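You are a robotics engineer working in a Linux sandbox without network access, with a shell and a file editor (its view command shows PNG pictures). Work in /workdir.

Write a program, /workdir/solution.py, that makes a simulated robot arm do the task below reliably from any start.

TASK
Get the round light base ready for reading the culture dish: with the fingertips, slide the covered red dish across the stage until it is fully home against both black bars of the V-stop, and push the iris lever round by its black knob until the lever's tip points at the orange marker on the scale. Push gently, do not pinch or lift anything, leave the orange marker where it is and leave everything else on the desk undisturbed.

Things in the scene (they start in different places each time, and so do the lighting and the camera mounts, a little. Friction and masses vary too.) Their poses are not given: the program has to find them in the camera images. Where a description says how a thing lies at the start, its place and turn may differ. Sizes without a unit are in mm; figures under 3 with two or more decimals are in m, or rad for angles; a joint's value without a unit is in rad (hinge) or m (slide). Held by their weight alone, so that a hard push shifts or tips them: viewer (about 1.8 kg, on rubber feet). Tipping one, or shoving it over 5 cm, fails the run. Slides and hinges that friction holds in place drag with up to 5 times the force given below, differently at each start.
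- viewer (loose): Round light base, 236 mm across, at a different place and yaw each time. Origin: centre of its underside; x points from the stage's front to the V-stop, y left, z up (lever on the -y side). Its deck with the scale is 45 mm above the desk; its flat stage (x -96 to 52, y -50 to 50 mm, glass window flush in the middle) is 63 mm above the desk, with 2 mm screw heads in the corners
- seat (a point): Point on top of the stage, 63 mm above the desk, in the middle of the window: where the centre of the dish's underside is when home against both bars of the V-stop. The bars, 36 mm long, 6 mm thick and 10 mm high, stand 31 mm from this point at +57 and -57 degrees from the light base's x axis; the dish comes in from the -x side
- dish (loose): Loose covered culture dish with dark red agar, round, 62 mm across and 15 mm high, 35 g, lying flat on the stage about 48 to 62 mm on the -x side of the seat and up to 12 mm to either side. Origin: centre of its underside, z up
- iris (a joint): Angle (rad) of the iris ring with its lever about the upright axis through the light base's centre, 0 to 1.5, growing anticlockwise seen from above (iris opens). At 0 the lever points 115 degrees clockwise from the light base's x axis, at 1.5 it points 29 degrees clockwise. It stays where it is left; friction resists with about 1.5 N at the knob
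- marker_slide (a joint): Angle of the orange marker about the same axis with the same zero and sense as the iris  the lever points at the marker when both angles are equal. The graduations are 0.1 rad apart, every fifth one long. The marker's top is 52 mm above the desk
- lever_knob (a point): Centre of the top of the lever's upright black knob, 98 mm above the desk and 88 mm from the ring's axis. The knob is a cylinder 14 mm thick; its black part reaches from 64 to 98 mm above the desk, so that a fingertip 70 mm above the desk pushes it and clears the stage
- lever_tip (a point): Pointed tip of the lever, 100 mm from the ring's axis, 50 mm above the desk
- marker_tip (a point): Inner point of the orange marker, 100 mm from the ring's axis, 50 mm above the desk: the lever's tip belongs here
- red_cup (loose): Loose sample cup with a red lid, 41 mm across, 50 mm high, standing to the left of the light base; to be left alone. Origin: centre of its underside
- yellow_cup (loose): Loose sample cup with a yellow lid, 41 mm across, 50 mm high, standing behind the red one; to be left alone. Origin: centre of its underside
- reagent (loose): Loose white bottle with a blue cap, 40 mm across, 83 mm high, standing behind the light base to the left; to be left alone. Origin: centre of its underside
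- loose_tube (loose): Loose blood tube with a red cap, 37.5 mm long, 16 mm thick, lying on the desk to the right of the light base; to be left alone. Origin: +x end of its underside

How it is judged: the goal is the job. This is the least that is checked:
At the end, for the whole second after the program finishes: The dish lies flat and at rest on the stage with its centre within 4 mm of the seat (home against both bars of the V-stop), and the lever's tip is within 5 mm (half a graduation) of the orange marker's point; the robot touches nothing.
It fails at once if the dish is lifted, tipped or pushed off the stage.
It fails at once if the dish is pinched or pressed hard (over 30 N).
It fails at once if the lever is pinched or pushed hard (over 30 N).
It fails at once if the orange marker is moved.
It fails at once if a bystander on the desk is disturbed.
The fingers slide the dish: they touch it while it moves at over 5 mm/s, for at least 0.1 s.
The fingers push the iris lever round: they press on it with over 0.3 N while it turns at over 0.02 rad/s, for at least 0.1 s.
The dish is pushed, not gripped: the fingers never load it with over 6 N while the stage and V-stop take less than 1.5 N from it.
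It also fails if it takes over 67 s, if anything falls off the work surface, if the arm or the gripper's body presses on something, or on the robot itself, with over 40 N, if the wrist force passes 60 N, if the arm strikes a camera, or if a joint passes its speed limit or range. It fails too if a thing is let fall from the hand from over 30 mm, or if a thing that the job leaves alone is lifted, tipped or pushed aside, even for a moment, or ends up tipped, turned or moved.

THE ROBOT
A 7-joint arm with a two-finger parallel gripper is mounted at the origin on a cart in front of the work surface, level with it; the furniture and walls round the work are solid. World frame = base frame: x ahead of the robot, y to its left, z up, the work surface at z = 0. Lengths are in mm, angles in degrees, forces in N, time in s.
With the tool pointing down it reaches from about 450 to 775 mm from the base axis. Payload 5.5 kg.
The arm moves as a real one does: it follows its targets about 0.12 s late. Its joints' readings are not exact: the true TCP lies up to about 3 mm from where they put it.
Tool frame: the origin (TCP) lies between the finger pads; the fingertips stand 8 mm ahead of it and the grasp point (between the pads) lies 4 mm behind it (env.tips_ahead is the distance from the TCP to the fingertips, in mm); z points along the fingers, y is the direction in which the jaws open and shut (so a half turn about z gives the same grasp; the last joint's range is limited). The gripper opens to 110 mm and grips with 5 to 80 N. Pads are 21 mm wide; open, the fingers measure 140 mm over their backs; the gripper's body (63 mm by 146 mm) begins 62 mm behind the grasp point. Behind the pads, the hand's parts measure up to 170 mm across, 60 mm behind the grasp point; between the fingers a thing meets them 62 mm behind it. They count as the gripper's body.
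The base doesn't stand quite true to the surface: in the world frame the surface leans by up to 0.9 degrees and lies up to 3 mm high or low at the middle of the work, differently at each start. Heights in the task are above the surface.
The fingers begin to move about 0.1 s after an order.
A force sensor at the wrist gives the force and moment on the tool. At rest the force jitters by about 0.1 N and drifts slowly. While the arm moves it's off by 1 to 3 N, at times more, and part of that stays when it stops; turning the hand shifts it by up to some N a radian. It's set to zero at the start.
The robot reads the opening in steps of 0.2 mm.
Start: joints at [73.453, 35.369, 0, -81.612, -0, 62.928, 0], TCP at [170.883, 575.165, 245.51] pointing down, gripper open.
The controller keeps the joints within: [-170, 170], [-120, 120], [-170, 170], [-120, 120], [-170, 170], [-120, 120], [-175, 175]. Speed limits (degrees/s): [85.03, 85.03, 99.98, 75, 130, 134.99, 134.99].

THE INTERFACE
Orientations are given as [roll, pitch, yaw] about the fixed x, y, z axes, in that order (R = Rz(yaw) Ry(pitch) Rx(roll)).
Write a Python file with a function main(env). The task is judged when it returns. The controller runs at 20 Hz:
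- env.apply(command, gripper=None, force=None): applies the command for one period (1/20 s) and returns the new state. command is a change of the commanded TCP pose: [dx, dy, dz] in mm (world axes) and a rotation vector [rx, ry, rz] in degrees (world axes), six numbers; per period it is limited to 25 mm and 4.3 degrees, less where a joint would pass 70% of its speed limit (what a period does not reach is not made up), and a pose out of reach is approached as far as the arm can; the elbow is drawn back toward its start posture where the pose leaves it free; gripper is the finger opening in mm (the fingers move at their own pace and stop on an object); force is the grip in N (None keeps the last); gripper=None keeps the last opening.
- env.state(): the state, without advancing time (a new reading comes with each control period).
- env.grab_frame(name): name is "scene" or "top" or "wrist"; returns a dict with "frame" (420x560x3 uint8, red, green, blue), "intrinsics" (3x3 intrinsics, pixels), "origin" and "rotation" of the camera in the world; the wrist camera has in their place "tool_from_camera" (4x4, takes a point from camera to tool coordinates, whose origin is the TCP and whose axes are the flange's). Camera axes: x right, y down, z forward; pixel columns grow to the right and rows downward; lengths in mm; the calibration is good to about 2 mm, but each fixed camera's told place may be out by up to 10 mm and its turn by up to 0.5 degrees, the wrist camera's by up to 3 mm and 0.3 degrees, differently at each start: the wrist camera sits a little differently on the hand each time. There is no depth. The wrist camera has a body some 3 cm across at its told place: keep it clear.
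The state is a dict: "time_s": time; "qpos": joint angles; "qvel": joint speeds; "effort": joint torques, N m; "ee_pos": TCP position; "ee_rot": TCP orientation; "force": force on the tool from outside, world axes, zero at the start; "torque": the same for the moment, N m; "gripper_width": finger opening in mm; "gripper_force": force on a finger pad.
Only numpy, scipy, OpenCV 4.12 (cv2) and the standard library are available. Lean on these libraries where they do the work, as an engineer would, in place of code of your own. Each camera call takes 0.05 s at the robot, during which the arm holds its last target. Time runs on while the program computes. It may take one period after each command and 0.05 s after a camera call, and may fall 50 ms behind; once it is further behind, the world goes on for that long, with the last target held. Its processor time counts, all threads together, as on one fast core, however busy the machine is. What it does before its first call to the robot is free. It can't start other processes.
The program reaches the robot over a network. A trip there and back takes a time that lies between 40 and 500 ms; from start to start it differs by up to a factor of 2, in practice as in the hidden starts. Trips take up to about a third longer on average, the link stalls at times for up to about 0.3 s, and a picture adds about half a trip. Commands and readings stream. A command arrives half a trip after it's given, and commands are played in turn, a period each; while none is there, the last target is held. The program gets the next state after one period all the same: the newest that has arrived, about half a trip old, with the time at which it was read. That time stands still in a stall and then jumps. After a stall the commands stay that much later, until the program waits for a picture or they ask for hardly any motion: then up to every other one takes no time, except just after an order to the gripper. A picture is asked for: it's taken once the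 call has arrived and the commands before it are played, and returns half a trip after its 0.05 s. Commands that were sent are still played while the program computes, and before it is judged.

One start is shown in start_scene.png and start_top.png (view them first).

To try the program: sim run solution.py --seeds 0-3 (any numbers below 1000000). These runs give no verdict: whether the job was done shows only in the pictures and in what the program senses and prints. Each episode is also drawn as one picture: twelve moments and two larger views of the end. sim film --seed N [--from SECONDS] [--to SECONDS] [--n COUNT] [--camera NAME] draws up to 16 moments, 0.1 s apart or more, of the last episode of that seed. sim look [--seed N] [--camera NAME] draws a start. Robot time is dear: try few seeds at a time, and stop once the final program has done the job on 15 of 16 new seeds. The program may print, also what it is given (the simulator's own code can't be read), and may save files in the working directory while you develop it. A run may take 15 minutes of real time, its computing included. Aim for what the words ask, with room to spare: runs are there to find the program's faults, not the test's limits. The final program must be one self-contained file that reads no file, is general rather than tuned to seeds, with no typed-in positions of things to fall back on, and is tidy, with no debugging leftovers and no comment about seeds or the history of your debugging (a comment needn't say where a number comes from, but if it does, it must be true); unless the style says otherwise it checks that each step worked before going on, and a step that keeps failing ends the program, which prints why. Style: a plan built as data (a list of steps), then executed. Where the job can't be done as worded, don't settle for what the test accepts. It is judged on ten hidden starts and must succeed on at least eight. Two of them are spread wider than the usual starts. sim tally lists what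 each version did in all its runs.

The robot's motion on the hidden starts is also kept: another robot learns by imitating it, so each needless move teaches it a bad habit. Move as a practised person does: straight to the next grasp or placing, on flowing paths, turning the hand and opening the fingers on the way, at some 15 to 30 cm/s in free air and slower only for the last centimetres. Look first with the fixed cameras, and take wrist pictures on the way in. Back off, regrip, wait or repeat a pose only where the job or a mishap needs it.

View /workdir/start_scene.png

View /workdir/start_top.png

```bash
cd /workdir; ls -la; sim --help; sim run --help; sim look --help; sim film --help; python -V; nproc
```

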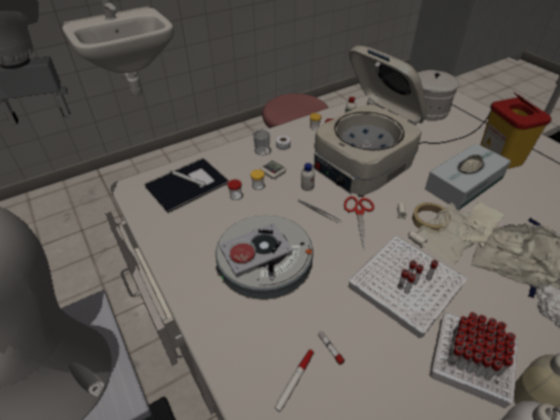

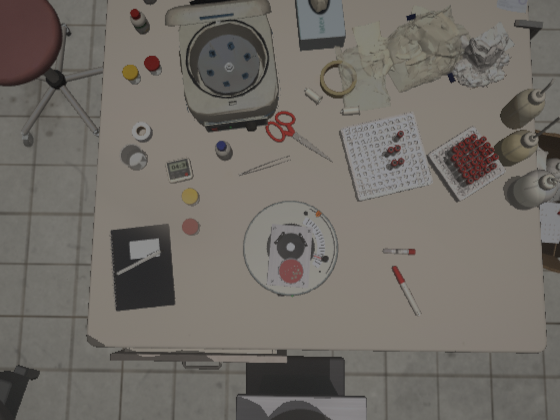

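```text
total 516
drwxr-xr-x  3 agent agent   4096 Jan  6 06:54 .
drwxr-xr-x 23 root  root    4096 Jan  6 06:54 ..
drwxr-xr-x  2 agent agent   4096 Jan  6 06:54 pics
-rw-r--r--  1 agent agent 258679 Jan  1  1970 start_scene.png
-rw-r--r--  1 agent agent 253712 Jan  1  1970 start_top.png
usage: sim [-h] {run,look,film,tally} ...

positional arguments:
  {run,look,film,tally}

options:
  -h, --help            show this help message and exit
usage: sim run [-h] [--seeds SEEDS] [--film] program

positional arguments:
  program

options:
  -h, --help     show this help message and exit
  --seeds SEEDS
  --film
usage: sim look [-h] [--seed SEED] [--camera CAMERA]

options:
  -h, --help       show this help message and exit
  --seed SEED
  --camera CAMERA
usage: sim film [-h] [--seed SEED] [--from START] [--to STOP] [--n N]
                [--camera CAMERA]

options:
  -h, --help       show this help message and exit
  --seed SEED
  --from START
  --to STOP
  --n N
  --camera CAMERA
Python 3.13.15
4
```

```bash
cd /workdir; mkdir -p d; cat > probe.py <<'E'
import numpy as np, pickle, time, os
def main(env):
    out={}
    s=env.state(); print(s, env.tips_ahead, [a for a in dir(env) if not a.startswith('_')])
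    for n in ('top','scene','wrist'):
        f=env.grab_frame(n); out[n]=f
        print(n,{k:v for k,v in f.items() if k!='frame'}, env.state()['time_s'])
    out['s']=s
    k=len([x for x in os.listdir('d') if x.startswith('p')])
    pickle.dump(out,open(f'd/p{k}.pkl','wb'))
E
sim run probe.py --seeds 0; for s in 1 2 3; do sim look --seed $s --camera top; done; sim look --seed 0 --camera wrist; ls pics d
```

```text
seed 0: ran (1.99 s)
  peaks (forces smoothed over 0.04 s; joint_speed as a share of its limit): {'wrist_N': 0.03, 'joint_speed': 0.0}
  printed:
    {'time_s': 0.0, 'qpos': array([ 7.34528973e+01,  3.53685282e+01,  5.69247842e-04, -8.16119781e+01,
           -6.61921833e-06,  6.29272325e+01,  5.60023115e-04]), 'qvel': array([-0.04080021, -0.00018754, -0.04418508,  0.03907419,  0.02205822,
            0.06559623,  0.01003937]), 'effort': array([-1.97457822e-01, -6.04922955e+01, -5.94271340e-01,  2.45475952e+01,
           -6.46599431e-01,  4.12940883e-02,  2.33888162e-02]), 'ee_pos': array([170.88195944, 575.17037718, 245.51268935]), 'ee_rot': array([ 1.79999675e+02,  9.22611871e-02, -1.06547196e+02]), 'force': array([0., 0., 0.]), 'torque': array([-0.00292537, -0.00189223, -0.00440021]), 'gripper_force': 0.0, 'gripper_width': 110.594} 8.0 ['Unreachable', 'apply', 'grab_frame', 'state', 'tips_ahead']
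    top {'intrinsics': array([[552.24017047,   0.        , 279.35654603],
           [  0.        , 552.24017047, 213.1349361 ],
           [  0.        ,   0.        ,   1.        ]]), 'origin': array([ 398.14932358,   73.49519656, 1388.61699902]), 'rotation': array([-171.10503615,    0.37099338,  -90.01295916])} 0.1667
    scene {'intrinsics': array([[414.81250184,   0.        , 282.23253057],
           [  0.        , 414.81250184, 205.81882808],
           [  0.        ,   0.        ,   1.        ]]), 'origin': array([ 185.94953872, -572.22289891,  790.53602868]), 'rotation': array([-133.67703325,    1.85351355,  -33.49780377])} 0.4083
    wrist {'intrinsics': array([[347.07801764,   0.        , 282.03455678],
           [  0.        , 347.07801764, 202.33221539],
           [  0.        ,   0.        ,   1.        ]]), 'tool_from_camera': array([[-2.60038777e-04,  9.56269023e-01,  2.92488442e-01,
            -7.45697980e+01],
           [-9.99999929e-01, -3.28441999e-04,  1.84759953e-04,
            -2.38093168e+01],
           [ 2.72745708e-04, -2.92488373e-01,  9.56269040e-01,
            -1.30145699e+02],
           [ 0.00000000e+00,  0.00000000e+00,  0.00000000e+00,
             1.00000000e+00]])} 0.6417
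1 run
picture: /workdir/pics/look_1.png
picture: /workdir/pics/look_2.png
picture: /workdir/pics/look_3.png
picture: /workdir/pics/look_4.png
d:
p0.pkl

pics:
look_1.png
look_2.png
look_3.png
look_4.png
```

```bash
cd /workdir; cat > v.py <<'E'
import pickle,cv2,numpy as np
p=pickle.load(open('d/p0.pkl','rb'))
t=p['top']['frame'][185:310,228:353]; s=p['scene']['frame'][190:315,200:325]
o=np.hstack([cv2.resize(x,None,fx=6,fy=6,interpolation=cv2.INTER_CUBIC) for x in (t,s)])
cv2.imwrite('d/v.png',o[...,::-1])
ims=[cv2.imread(f'pics/look_{i}.png') for i in (1,2,3,4)]
print([i.shape for i in ims])
cv2.imwrite('d/v2.png',np.vstack([np.hstack(ims[:2]),np.hstack(ims[2:])]))
E
python v.py
```

View /workdir/d/v.png

View /workdir/d/v2.png

```text
[(420, 560, 3), (420, 560, 3), (420, 560, 3), (420, 560, 3)]
```

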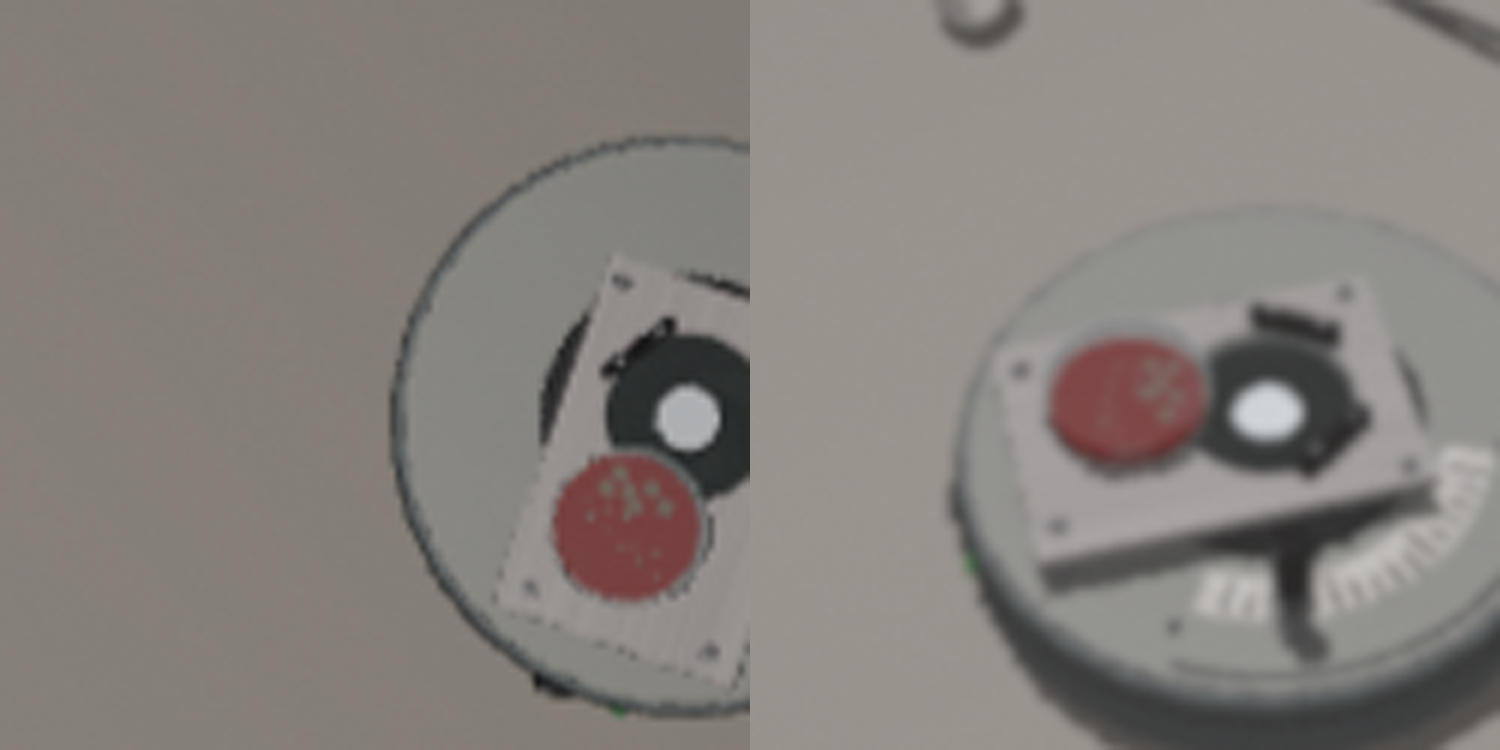

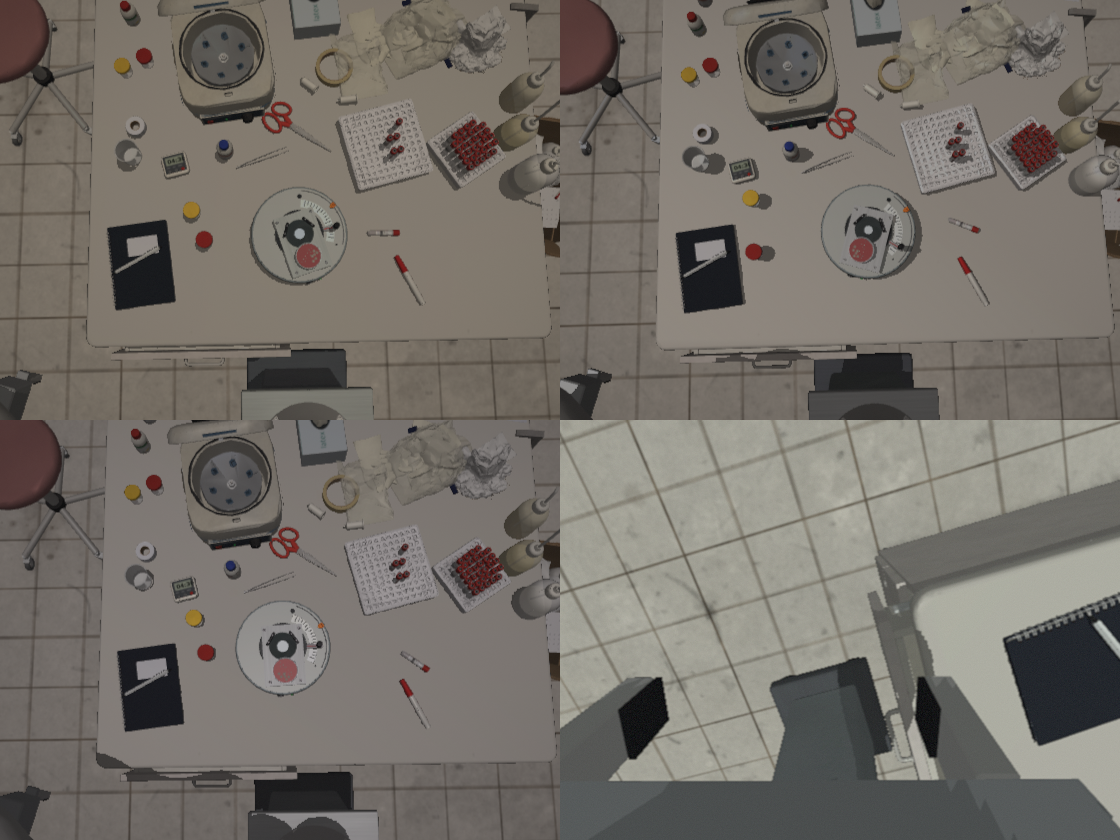

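```bash
cd /workdir; for s in $(seq 4 27); do sim look --seed $s --camera top; done >/dev/null; ls pics; cat > v.py <<'E'
import cv2,numpy as np
ims=[cv2.resize(cv2.imread(f'pics/look_{i}.png')[165:315,215:375],None,fx=2,fy=2,interpolation=cv2.INTER_CUBIC) for i in range(5,29)]
cv2.imwrite('d/v2.png',np.vstack([np.hstack(ims[i:i+6]) for i in range(0,24,6)]))
E
python v.py; sim tally
```

View /workdir/d/v2.png

```text
look_1.png
look_10.png
look_11.png
look_12.png
look_13.png
look_14.png
look_15.png
look_16.png
look_17.png
look_18.png
look_19.png
look_2.png
look_20.png
look_21.png
look_22.png
look_23.png
look_24.png
look_25.png
look_26.png
look_27.png
look_28.png
look_3.png
look_4.png
look_5.png
look_6.png
look_7.png
look_8.png
look_9.png
version 1, probe.py: 1 runs, on seeds 0; peak wrist force 0 N, highest fall 0 mm, largest shift of a thing to be left alone 0 mm
The program as it stands hasn't run.
```

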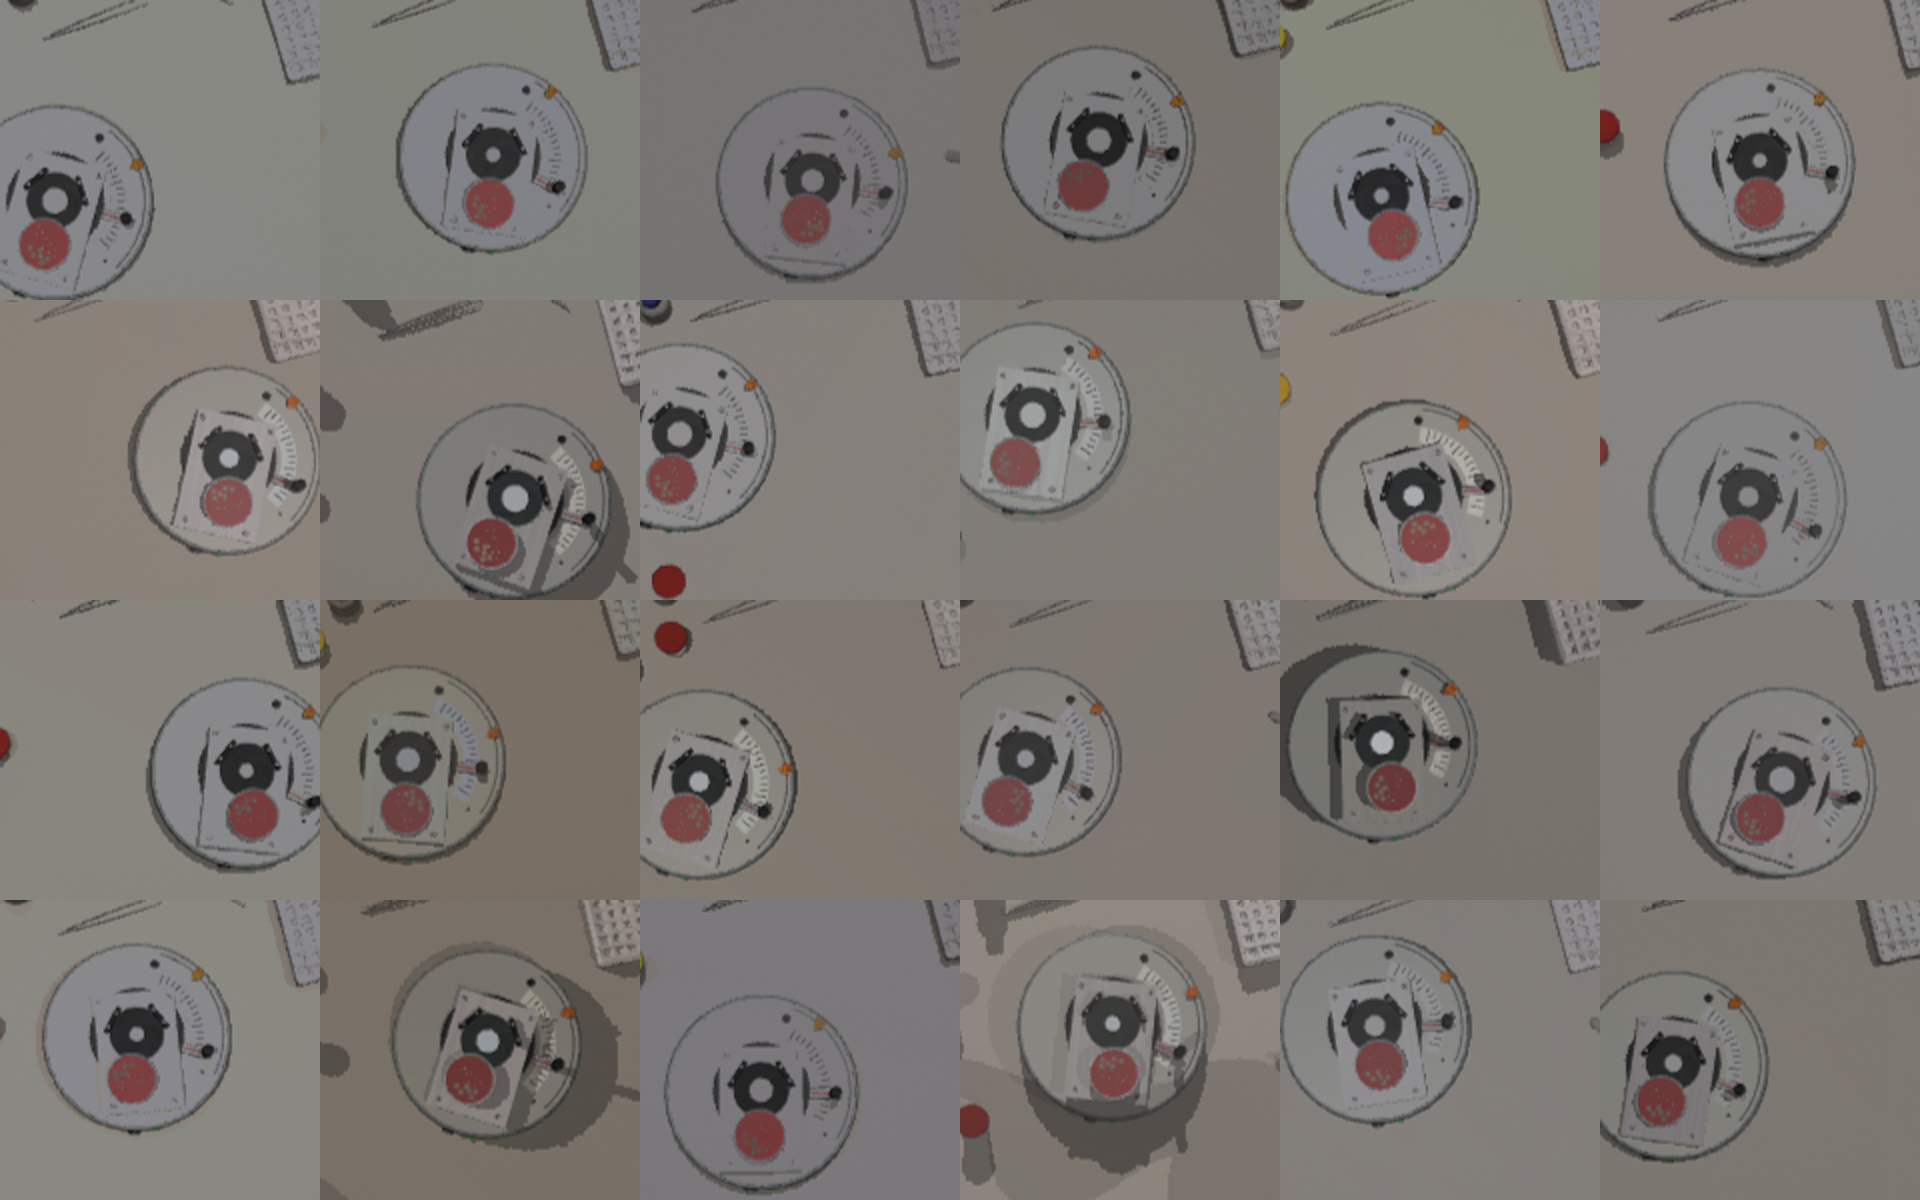

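```bash
cd /workdir; cat > probe.py <<'E'
import numpy as np, pickle, time, os
from scipy.spatial.transform import Rotation as Ro
def main(env):
    out={}
    f=env.grab_frame('top')
    R=Ro.from_euler('xyz',f['rotation'],degrees=True).as_matrix()
    def bp(u,v,z):
        d=R@np.linalg.solve(f['intrinsics'],[u,v,1]); return f['origin']+d*(z-f['origin'][2])/d[2]
    c=bp(342.2,254.2,63); d=bp(332.2,272.4,72); print(c,d)
    s=env.state(); P=s['ee_pos'].copy(); Rc=Ro.from_euler('xyz',s['ee_rot'],degrees=True)
    log=[]
    def go(p,yaw,T,g=None):
        nonlocal P,Rc
        Rt=Ro.from_euler('xyz',[180,0,180+yaw],degrees=True); rv=(Rt*Rc.inv()).as_rotvec(degrees=True)
        n=int(T*20); u=np.linspace(0,1,n+1); w=np.diff(u**3*(10-15*u+6*u*u))
        for k in w:
            s=env.apply(np.r_[(p-P)*k,rv*k],gripper=g); log.append(s)
        P=p;Rc=Rt
    def pic(n):
        s0=env.state()
        fr=env.grab_frame('wrist'); s=env.state(); out[n]=(fr,s); print(n,s0['time_s'],s['time_s'],P,s['ee_pos'],s['ee_rot'],s['qpos'].round(0),s['force'],s['gripper_width'])
        for i in range(10):
            s=env.apply(np.zeros(6)); log.append(s)
        print('   ',s['time_s'],s['ee_pos'],s['ee_rot'],s['force'])
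    yaw=-18; e=np.array([np.cos(np.radians(yaw)),np.sin(np.radians(yaw)),0])
    b=d-e*45; b[2]=0
    go(b+[0,0,170],yaw,3.5,0); pic('a')
    go(b+[0,0,125],yaw,1); pic('b')
    go(b+[0,0,100],yaw,1); pic('c')
    c[2]=0
    go(c-e*42+[0,0,100],yaw,1); pic('d')
    go(c-e*42+[0,0,125],yaw,1)
    for a,n in ((-125,'e'),(-80,'f')):
        go(c+88*np.array([np.cos(np.radians(a)),np.sin(np.radians(a)),0])+[0,0,125],a+100,1.5); pic(n)
    out['scene']=env.grab_frame('scene')
    out['log']=log
    pickle.dump(out,open('d/w0.pkl','wb'))
E
sim run probe.py --seeds 0; cat > v.py <<'E'
import pickle,cv2,numpy as np
p=pickle.load(open('d/w0.pkl','rb'))
ims=[p[k][0]['frame'] for k in 'abcdef']
cv2.imwrite('d/v.png',np.vstack([np.hstack(ims[:3]),np.hstack(ims[3:])])[...,::-1])
E
python v.py
```

View /workdir/d/v.png

```text
seed 0: ran (16.84 s)
  peaks (forces smoothed over 0.04 s; joint_speed as a share of its limit): {'wrist_N': 1.31, 'joint_speed': 0.44}
  printed:
    [505.68006546 -68.77214628  63.        ] [461.77725246 -43.33516978  72.        ]
    a 3.675 3.9583 [418.97970922 -29.42940504 170.        ] [432.5913365  -20.97951907 174.80206001] [-179.82056433   -0.67076546  162.00543023] [  19.   25.  -26. -114.   15.   44.    2.] [ 3.30881342 -4.95097829 -0.02958462] 0.484
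        4.4583 [432.61536521 -21.00717294 174.79625953] [-179.82099079   -0.67109157  161.99895662] [ 3.13835849e+00 -4.77753523e+00 -6.60898670e-05]
    b 5.4583 5.6917 [418.97970922 -29.42940504 125.        ] [432.58078255 -21.01683267 129.97089017] [-179.81817084   -0.67708607  161.99849193] [  14.   30.  -21. -115.   17.   38.    1.] [ 3.19038615 -4.92648092 -0.14163436] 0.484
        6.2 [432.6194805  -21.02696886 129.8002411 ] [-179.820988     -0.67012459  161.99659011] [ 3.31672749 -4.76345351 -0.07000566]
    c 7.1833 7.4583 [418.97970922 -29.42940504 100.        ] [432.59593555 -21.01442864 104.85314064] [-179.81906291   -0.67381688  161.99875659] [  10.   33.  -16. -116.   15.   34.    2.] [ 3.17930125 -4.87548135 -0.03162141] 0.484
        7.95 [432.61851449 -21.01295115 104.79972169] [-179.8210817    -0.67007665  161.99821707] [ 3.55460884 -4.8154133  -0.13935446]
    d 8.95 9.2167 [465.73569178 -55.79343251 100.        ] [479.25296151 -47.32584135 104.79130194] [-179.82034637   -0.66780915  161.99716877] [   5.   36.  -13. -107.   13.   38.    2.] [ 3.1848172  -5.16727933 -0.03999382] 0.484
        9.7083 [479.37805703 -47.37455114 104.79854116] [-179.82068988   -0.66985259  161.99886506] [ 3.3164538  -4.74297258 -0.24035671]
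    e 12.2167 12.4833 [ 455.20533906 -140.85752618  125.        ] [ 468.85004088 -132.36240089  129.79455308] [-179.81967829   -0.66928839  155.00497599] [  -9.   34.   -8. -106.    7.   41.    4.] [ 3.13007247 -5.20340343  0.1479669 ] 0.484
        12.9917 [ 468.84787653 -132.43621774  129.79759954] [-179.82102187   -0.66993715  154.99825043] [ 3.25820175 -5.19045294  0.22168717]
    f 14.4667 14.7417 [ 520.9611051  -155.43522854  125.        ] [ 534.53169261 -147.00234423  129.79035894] [-179.82065639   -0.66940087 -160.05992345] [-18.  40.   4. -94.  -4.  47. -32.] [ 2.88310548 -2.21379777 -0.37193853] 0.484
        15.2417 [ 534.59845305 -147.02320992  129.79713527] [-179.82103043   -0.67017754 -160.00209711] [ 3.03865778 -2.04785848 -0.16085113]
seed 0 drawn, picture: /workdir/pics/film_2_0.png
1 run
```

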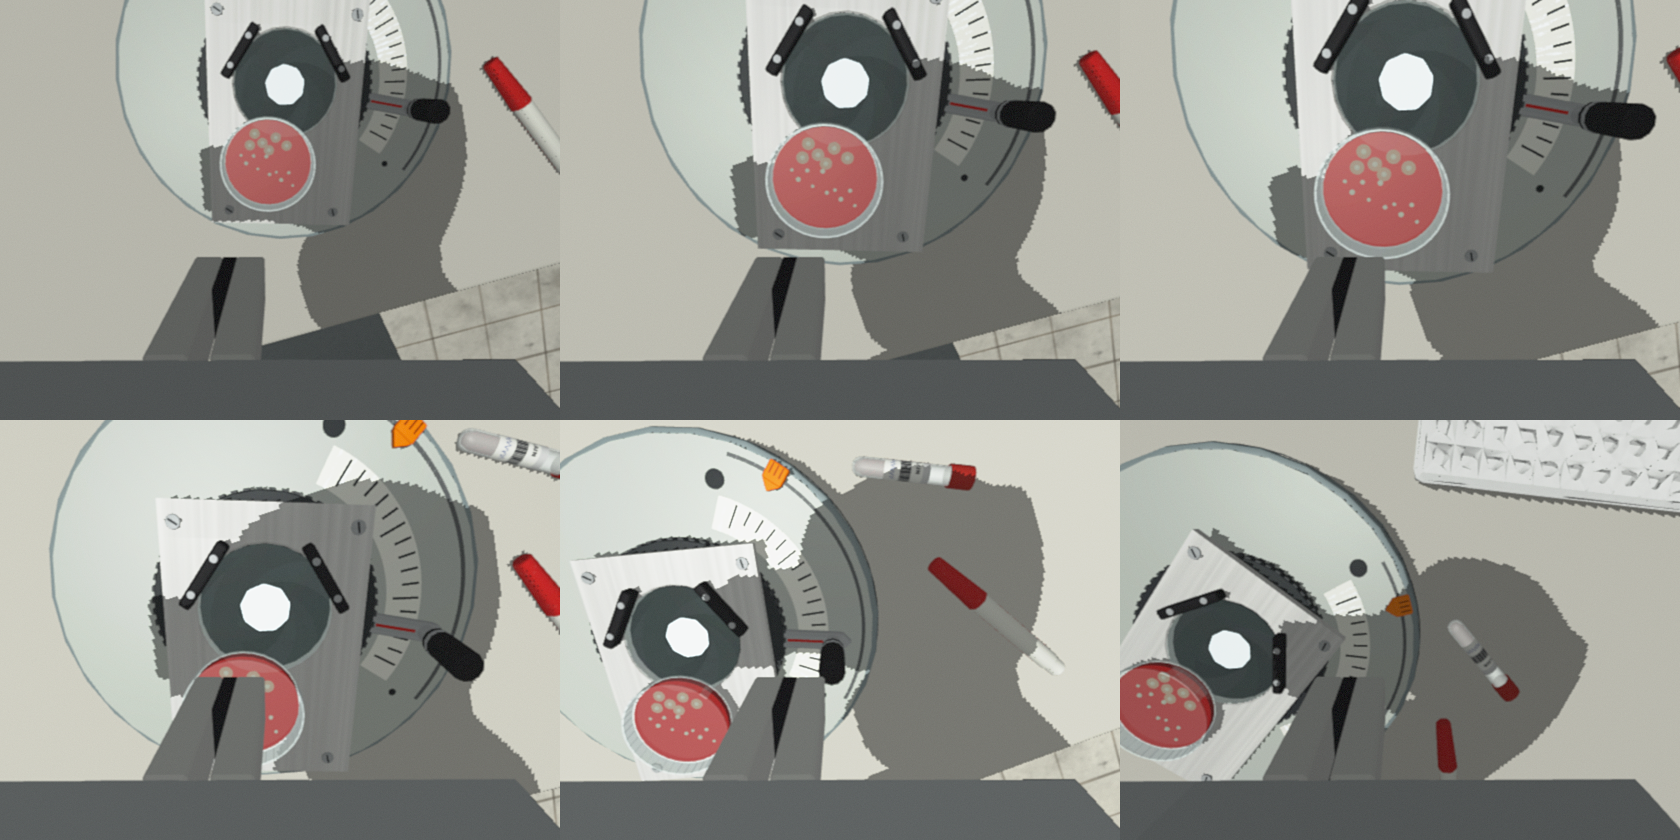

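```bash
cd /workdir; cat > v.py <<'E'
import pickle,cv2,numpy as np
p=pickle.load(open('d/w0.pkl','rb'))
cv2.imwrite('d/v.png',cv2.resize(p['d'][0]['frame'][:380,30:530],None,fx=3.4,fy=3.4,interpolation=cv2.INTER_CUBIC)[...,::-1])
cv2.imwrite('d/v2.png',cv2.resize(p['e'][0]['frame'][:380,:380],None,fx=3.6,fy=3.6,interpolation=cv2.INTER_CUBIC)[...,::-1])
cv2.imwrite('d/v3.png',cv2.resize(p['c'][0]['frame'][:380,130:550],None,fx=3.6,fy=3.6,interpolation=cv2.INTER_CUBIC)[...,::-1])
E
python v.py
```

View /workdir/d/v.png

View /workdir/d/v2.png

View /workdir/d/v3.png

View /workdir/pics/film_2_0.png

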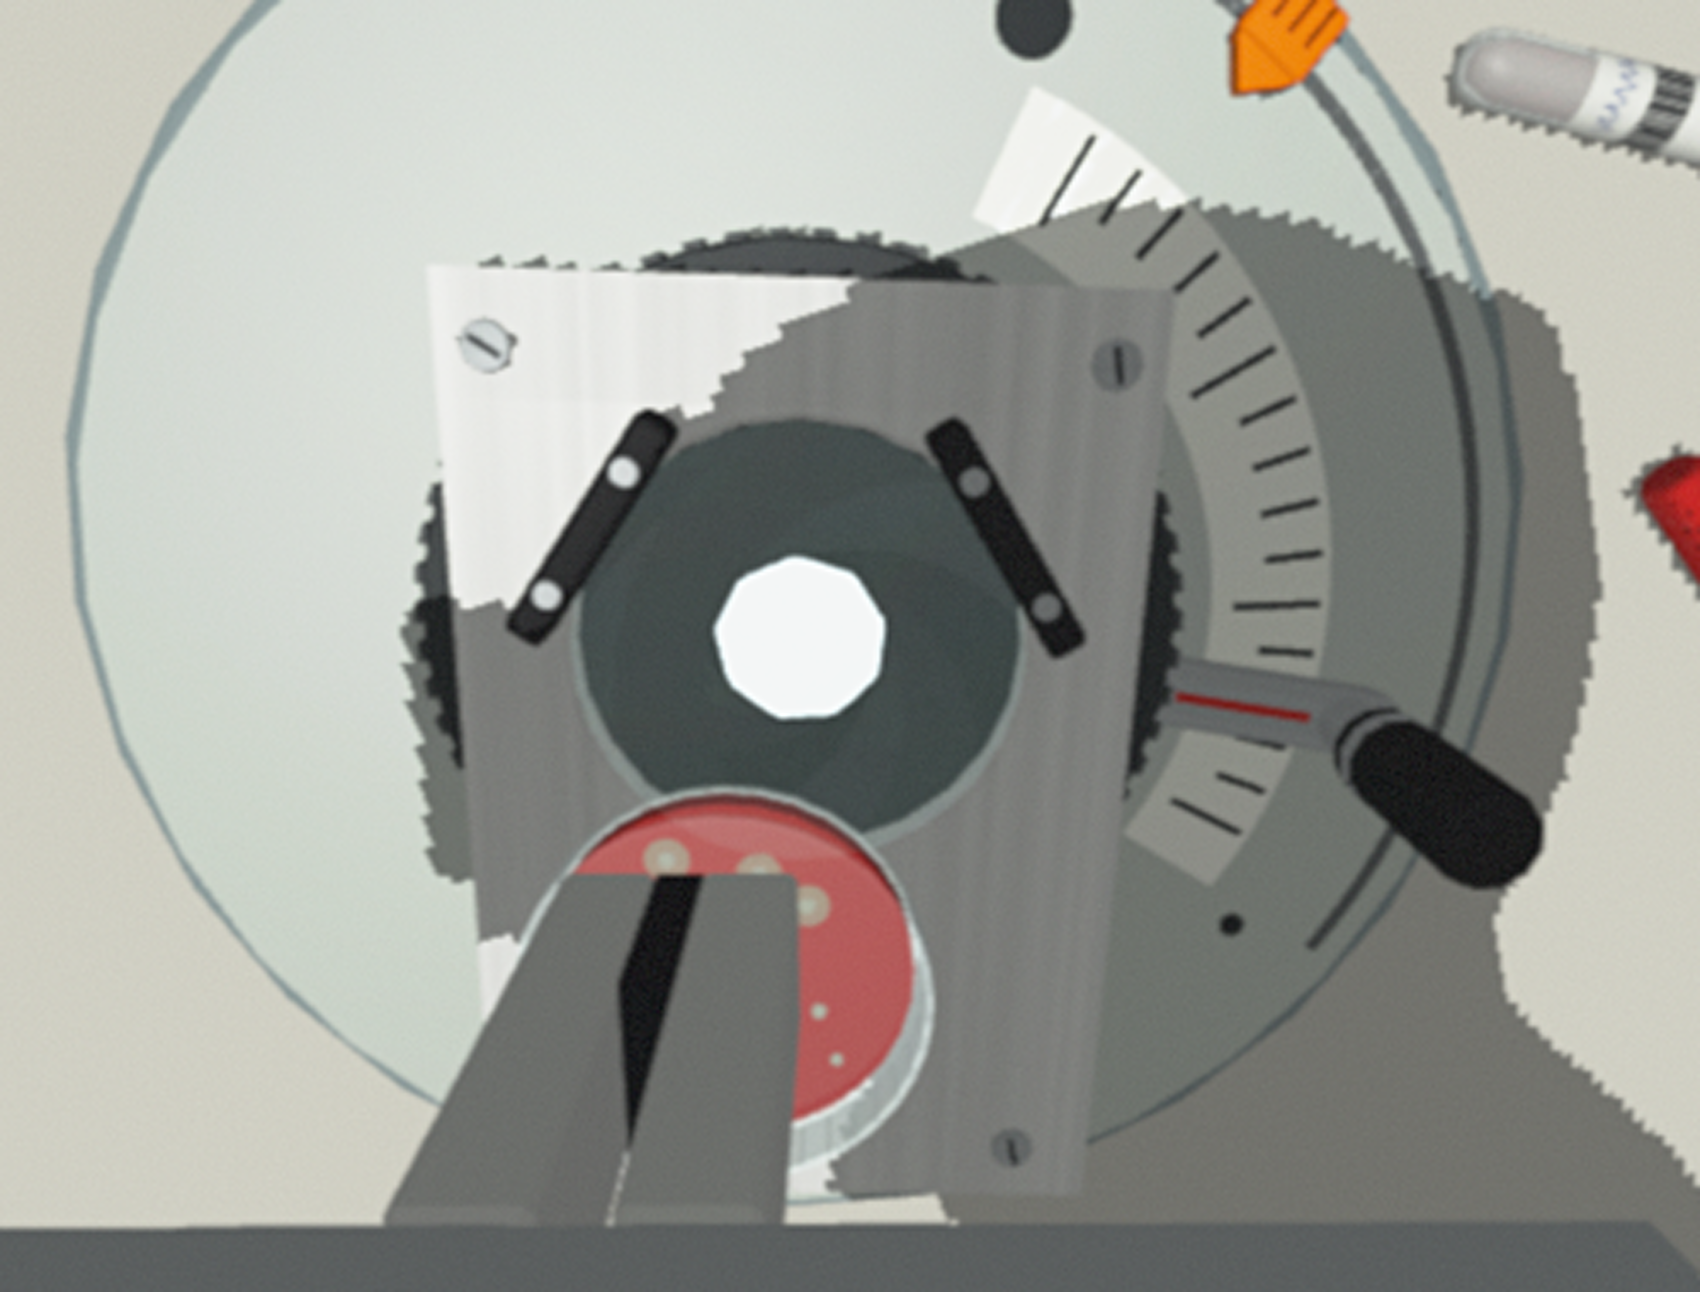

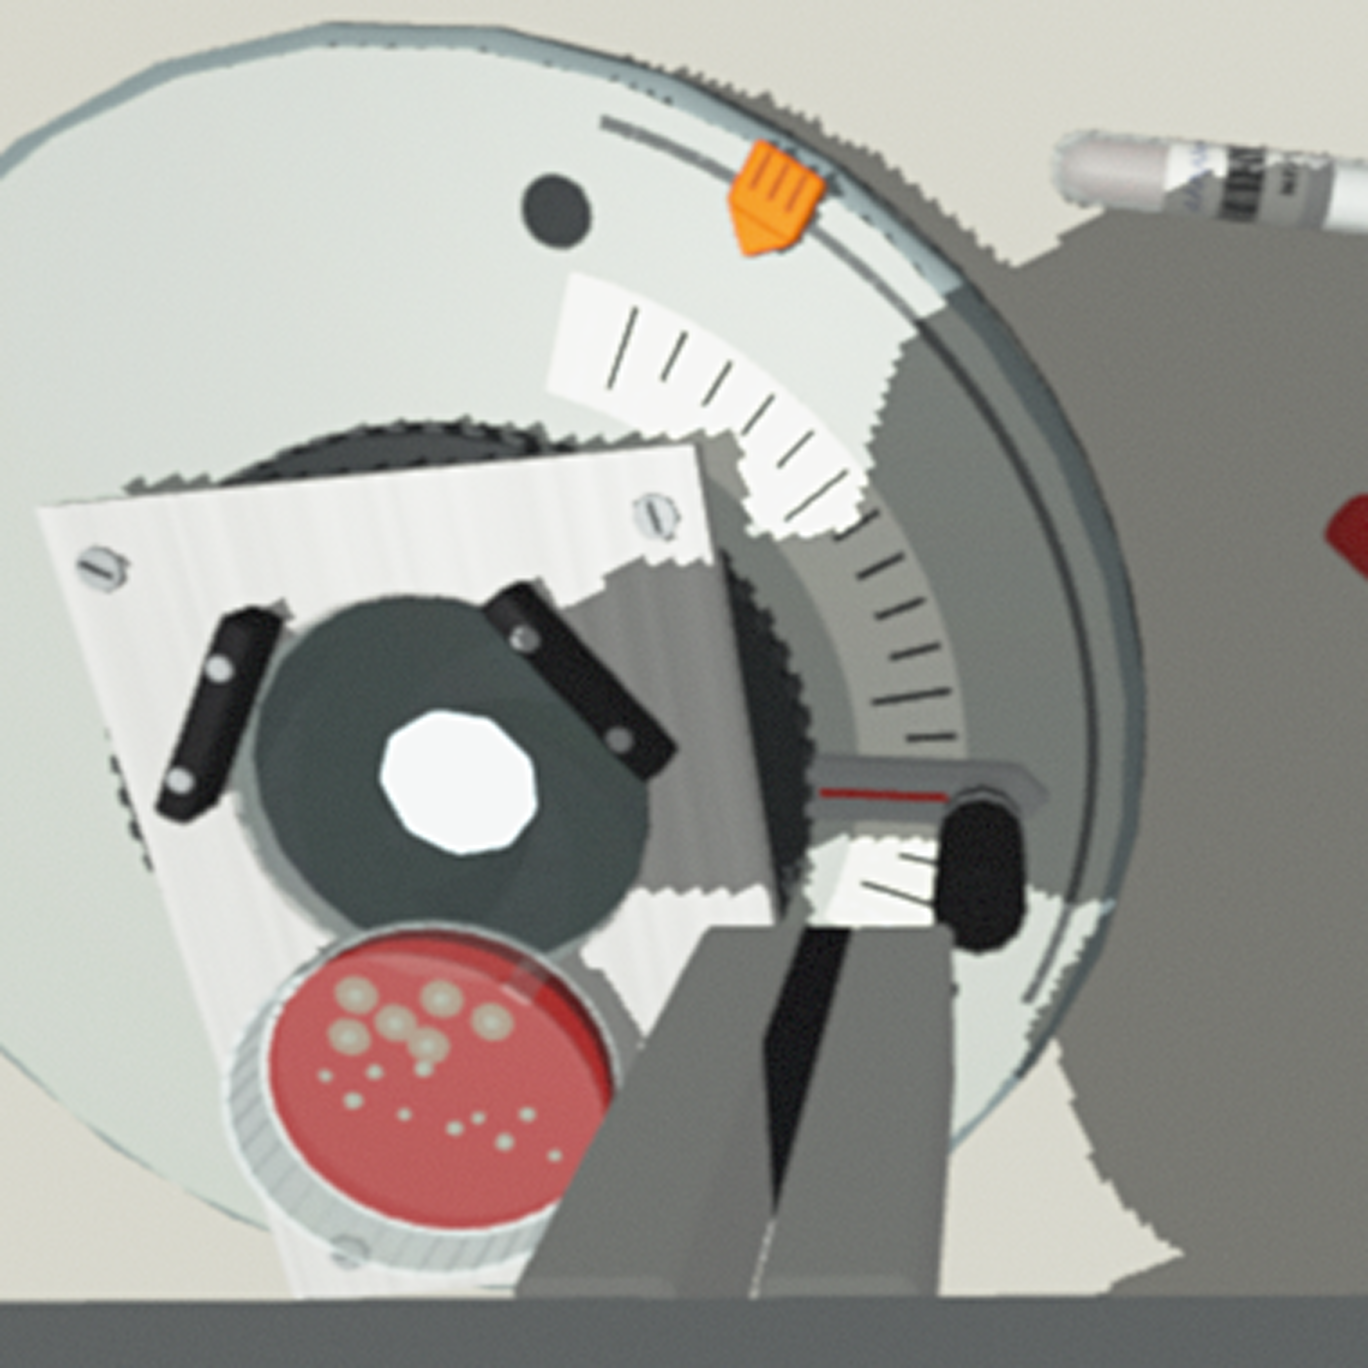

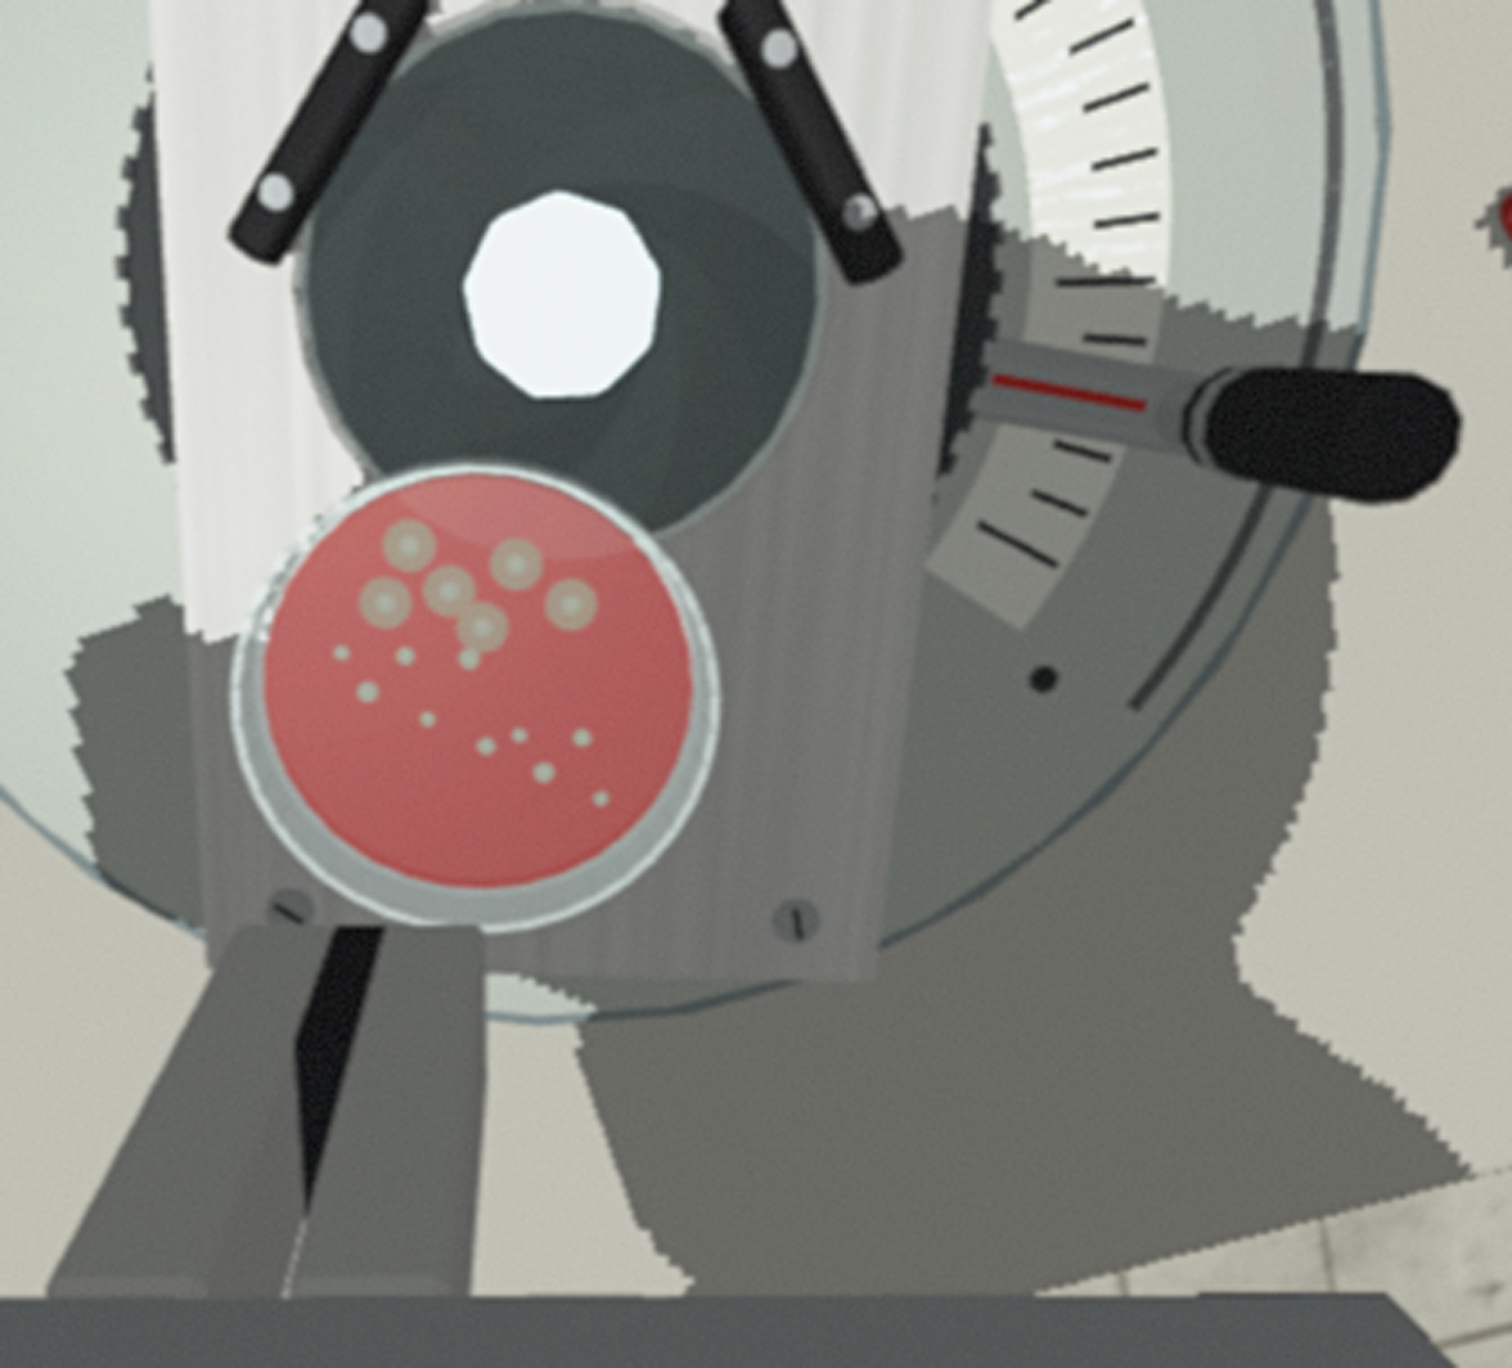

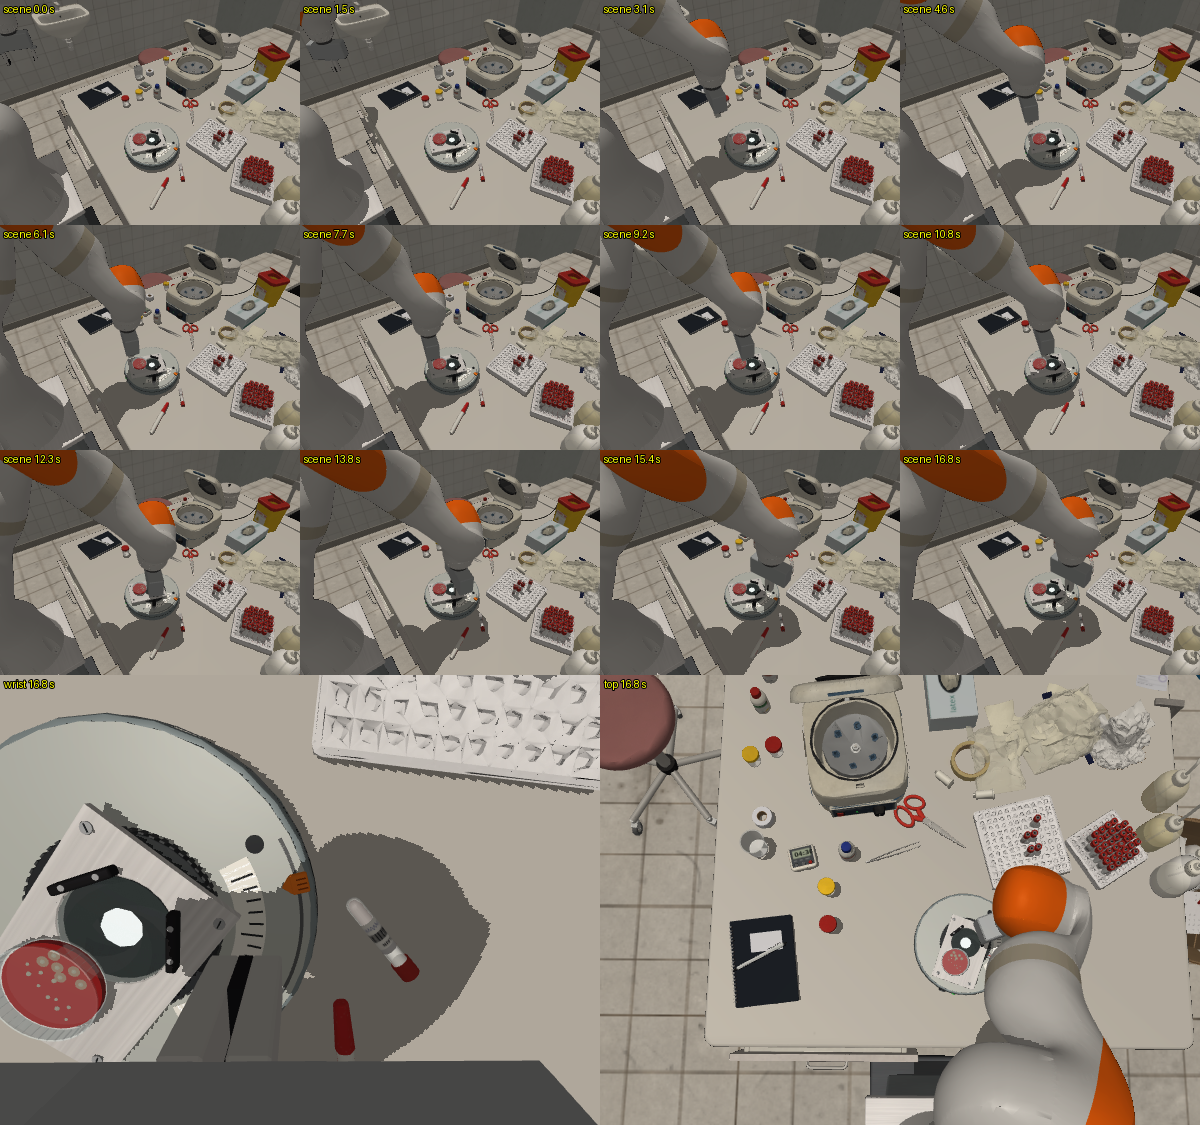

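```bash
cd /workdir; cat > tri.py <<'E'
import pickle,cv2,numpy as np
from scipy.spatial.transform import Rotation as Ro
from scipy.optimize import least_squares
p=pickle.load(open('d/w0.pkl','rb'))
def cam(k):
    f,s=p[k]; R=Ro.from_euler('xyz',s['ee_rot'],degrees=True).as_matrix(); T=f['tool_from_camera']
    return f['intrinsics'],R@T[:3,:3],s['ee_pos']+R@T[:3,3]
def proj(k,X):
    K,R,o=cam(k); q=(X-o)@R@K.T; return q[...,:2]/q[...,2:]
z=lambda uv,s,ox:(np.array(uv)+.5)/s-.5+[ox,0]
obs={'d':dict(L1=(623,472),L2=(546,595),R1=(973,482),R2=(1046,607),I=(800,638),D0=(1231,924),S1=(486,346),S2=(1118,365),S3=(1011,1147),t0i=(1173,800),t0o=(1240,833),t5i=(1235,607),t5o=(1320,603),t15i=(1042,224),t15o=(1094,136),ri=(1177,696),ro=(1309,717),mt=(1234,94),C1=(427,265),C2=(1174,291),col=(820,1011)),
'e':dict(L1=(218,668),L2=(180,779),R1=(524,638),R2=(619,739),I=(459,781),D1=(556,210),S1=(101,568),S2=(656,516),t0i=(862,883),t5i=(872,703),t5o=(950,691),t15i=(610,388),t15o=(636,308),ri=(821,792),mt=(749,255),C1=(36,508),C2=(697,443),col=(527,1114)),
'c':dict(L1=(368,33),L2=(275,191),R1=(778,48),R2=(860,211),I=(562,296),D0=(1043,679),S3=(796,920),t0i=(979,525),t0o=(1056,565),t5i=(1057,283),t5o=(1154,280),ri=(994,379),ro=(1144,406),col=(582,737))}
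sc={'d':(3.4,30),'e':(3.6,0),'c':(3.6,130)}
names=sorted({n for o in obs.values() for n in o}); X={}
for n in names:
    o={k:z(obs[k][n],*sc[k]) for k in obs if n in obs[k]}
    if len(o)<2: continue
    r=least_squares(lambda x:np.concatenate([proj(k,x)-v for k,v in o.items()]),[500,-70,60]); X[n]=(r.x,np.abs(r.fun).max())
a=X['L1'][0]+X['L2'][0]-X['R1'][0]-X['R2'][0]; yaw=np.arctan2(a[1],a[0])-np.pi/2; c=X['I'][0].copy(); c[2]=0
Rb=Ro.from_euler('z',yaw).as_matrix()
if __name__=='__main__':
  print(c,np.degrees(yaw))
  for n,(x,e) in X.items():
    b=(x-c)@Rb; print(n,b.round(1),'r %.1f ang %.1f'%(np.hypot(*b[:2]),np.degrees(np.arctan2(b[1],b[0]))),round(e,2))
  K,R,o=cam('d'); f,s=p['d']; T=f['tool_from_camera']
  for uv in ((565,875),(795,875),(655,875),(703,875)):
    d=T[:3,:3]@np.linalg.solve(K,np.r_[z(uv,3.4,30),1]); print(T[:3,3]+d*(8-T[2,3])/d[2])
E
python tri.py
```

```text
[501.6179126  -70.28088122   0.        ] -19.683690823227135
C1 [52.2 49.4 68.8] r 71.9 ang 43.4 0.38
C2 [ 52.1 -50.5  64.7] r 72.5 ang -44.1 0.11
D0 [-54.4 -77.5  45.5] r 94.7 ang -125.0 0.02
I [ 0.   0.  59.8] r 0.0 ang 0.0 0.72
L1 [26.7 22.9 77.3] r 35.2 ang 40.6 0.97
L2 [10.  33.8 77.5] r 35.2 ang 73.6 0.7
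R1 [ 26.7 -23.3  76.5] r 35.5 ang -41.1 0.86
R2 [  9.9 -34.4  76.6] r 35.8 ang -73.9 0.83
S1 [42.3 42.2 69.2] r 59.7 ang 45.0 0.07
S2 [ 42.2 -43.2  67.7] r 60.3 ang -45.7 0.3
S3 [-87.2 -37.8  65.5] r 95.1 ang -156.6 0.06
col [-56.7  -4.5  73.4] r 56.9 ang -175.4 0.69
mt [ 78.9 -59.8  50.2] r 99.0 ang -37.1 0.17
ri [ -9.  -59.9  55.9] r 60.6 ang -98.5 0.77
ro [-12.3 -82.6  53.1] r 83.5 ang -98.5 0.08
t0i [-30.1 -63.4  48.1] r 70.2 ang -115.4 0.75
t0o [-36.3 -76.6  46. ] r 84.8 ang -115.4 0.09
t15i [ 61.1 -34.1  49.5] r 69.9 ang -29.2 0.15
t15o [ 72.9 -40.6  49.7] r 83.4 ang -29.1 0.35
t5i [  4.  -69.7  48.3] r 69.8 ang -86.7 0.73
t5o [  4.9 -83.5  47.7] r 83.7 ang -86.7 0.89
[-7.30203318 13.91325247  8.        ]
[ -7.31365446 -15.6710827    8.        ]
[-7.3065808   2.33636192  8.        ]
[-7.30900611 -3.83776333  8.        ]
```

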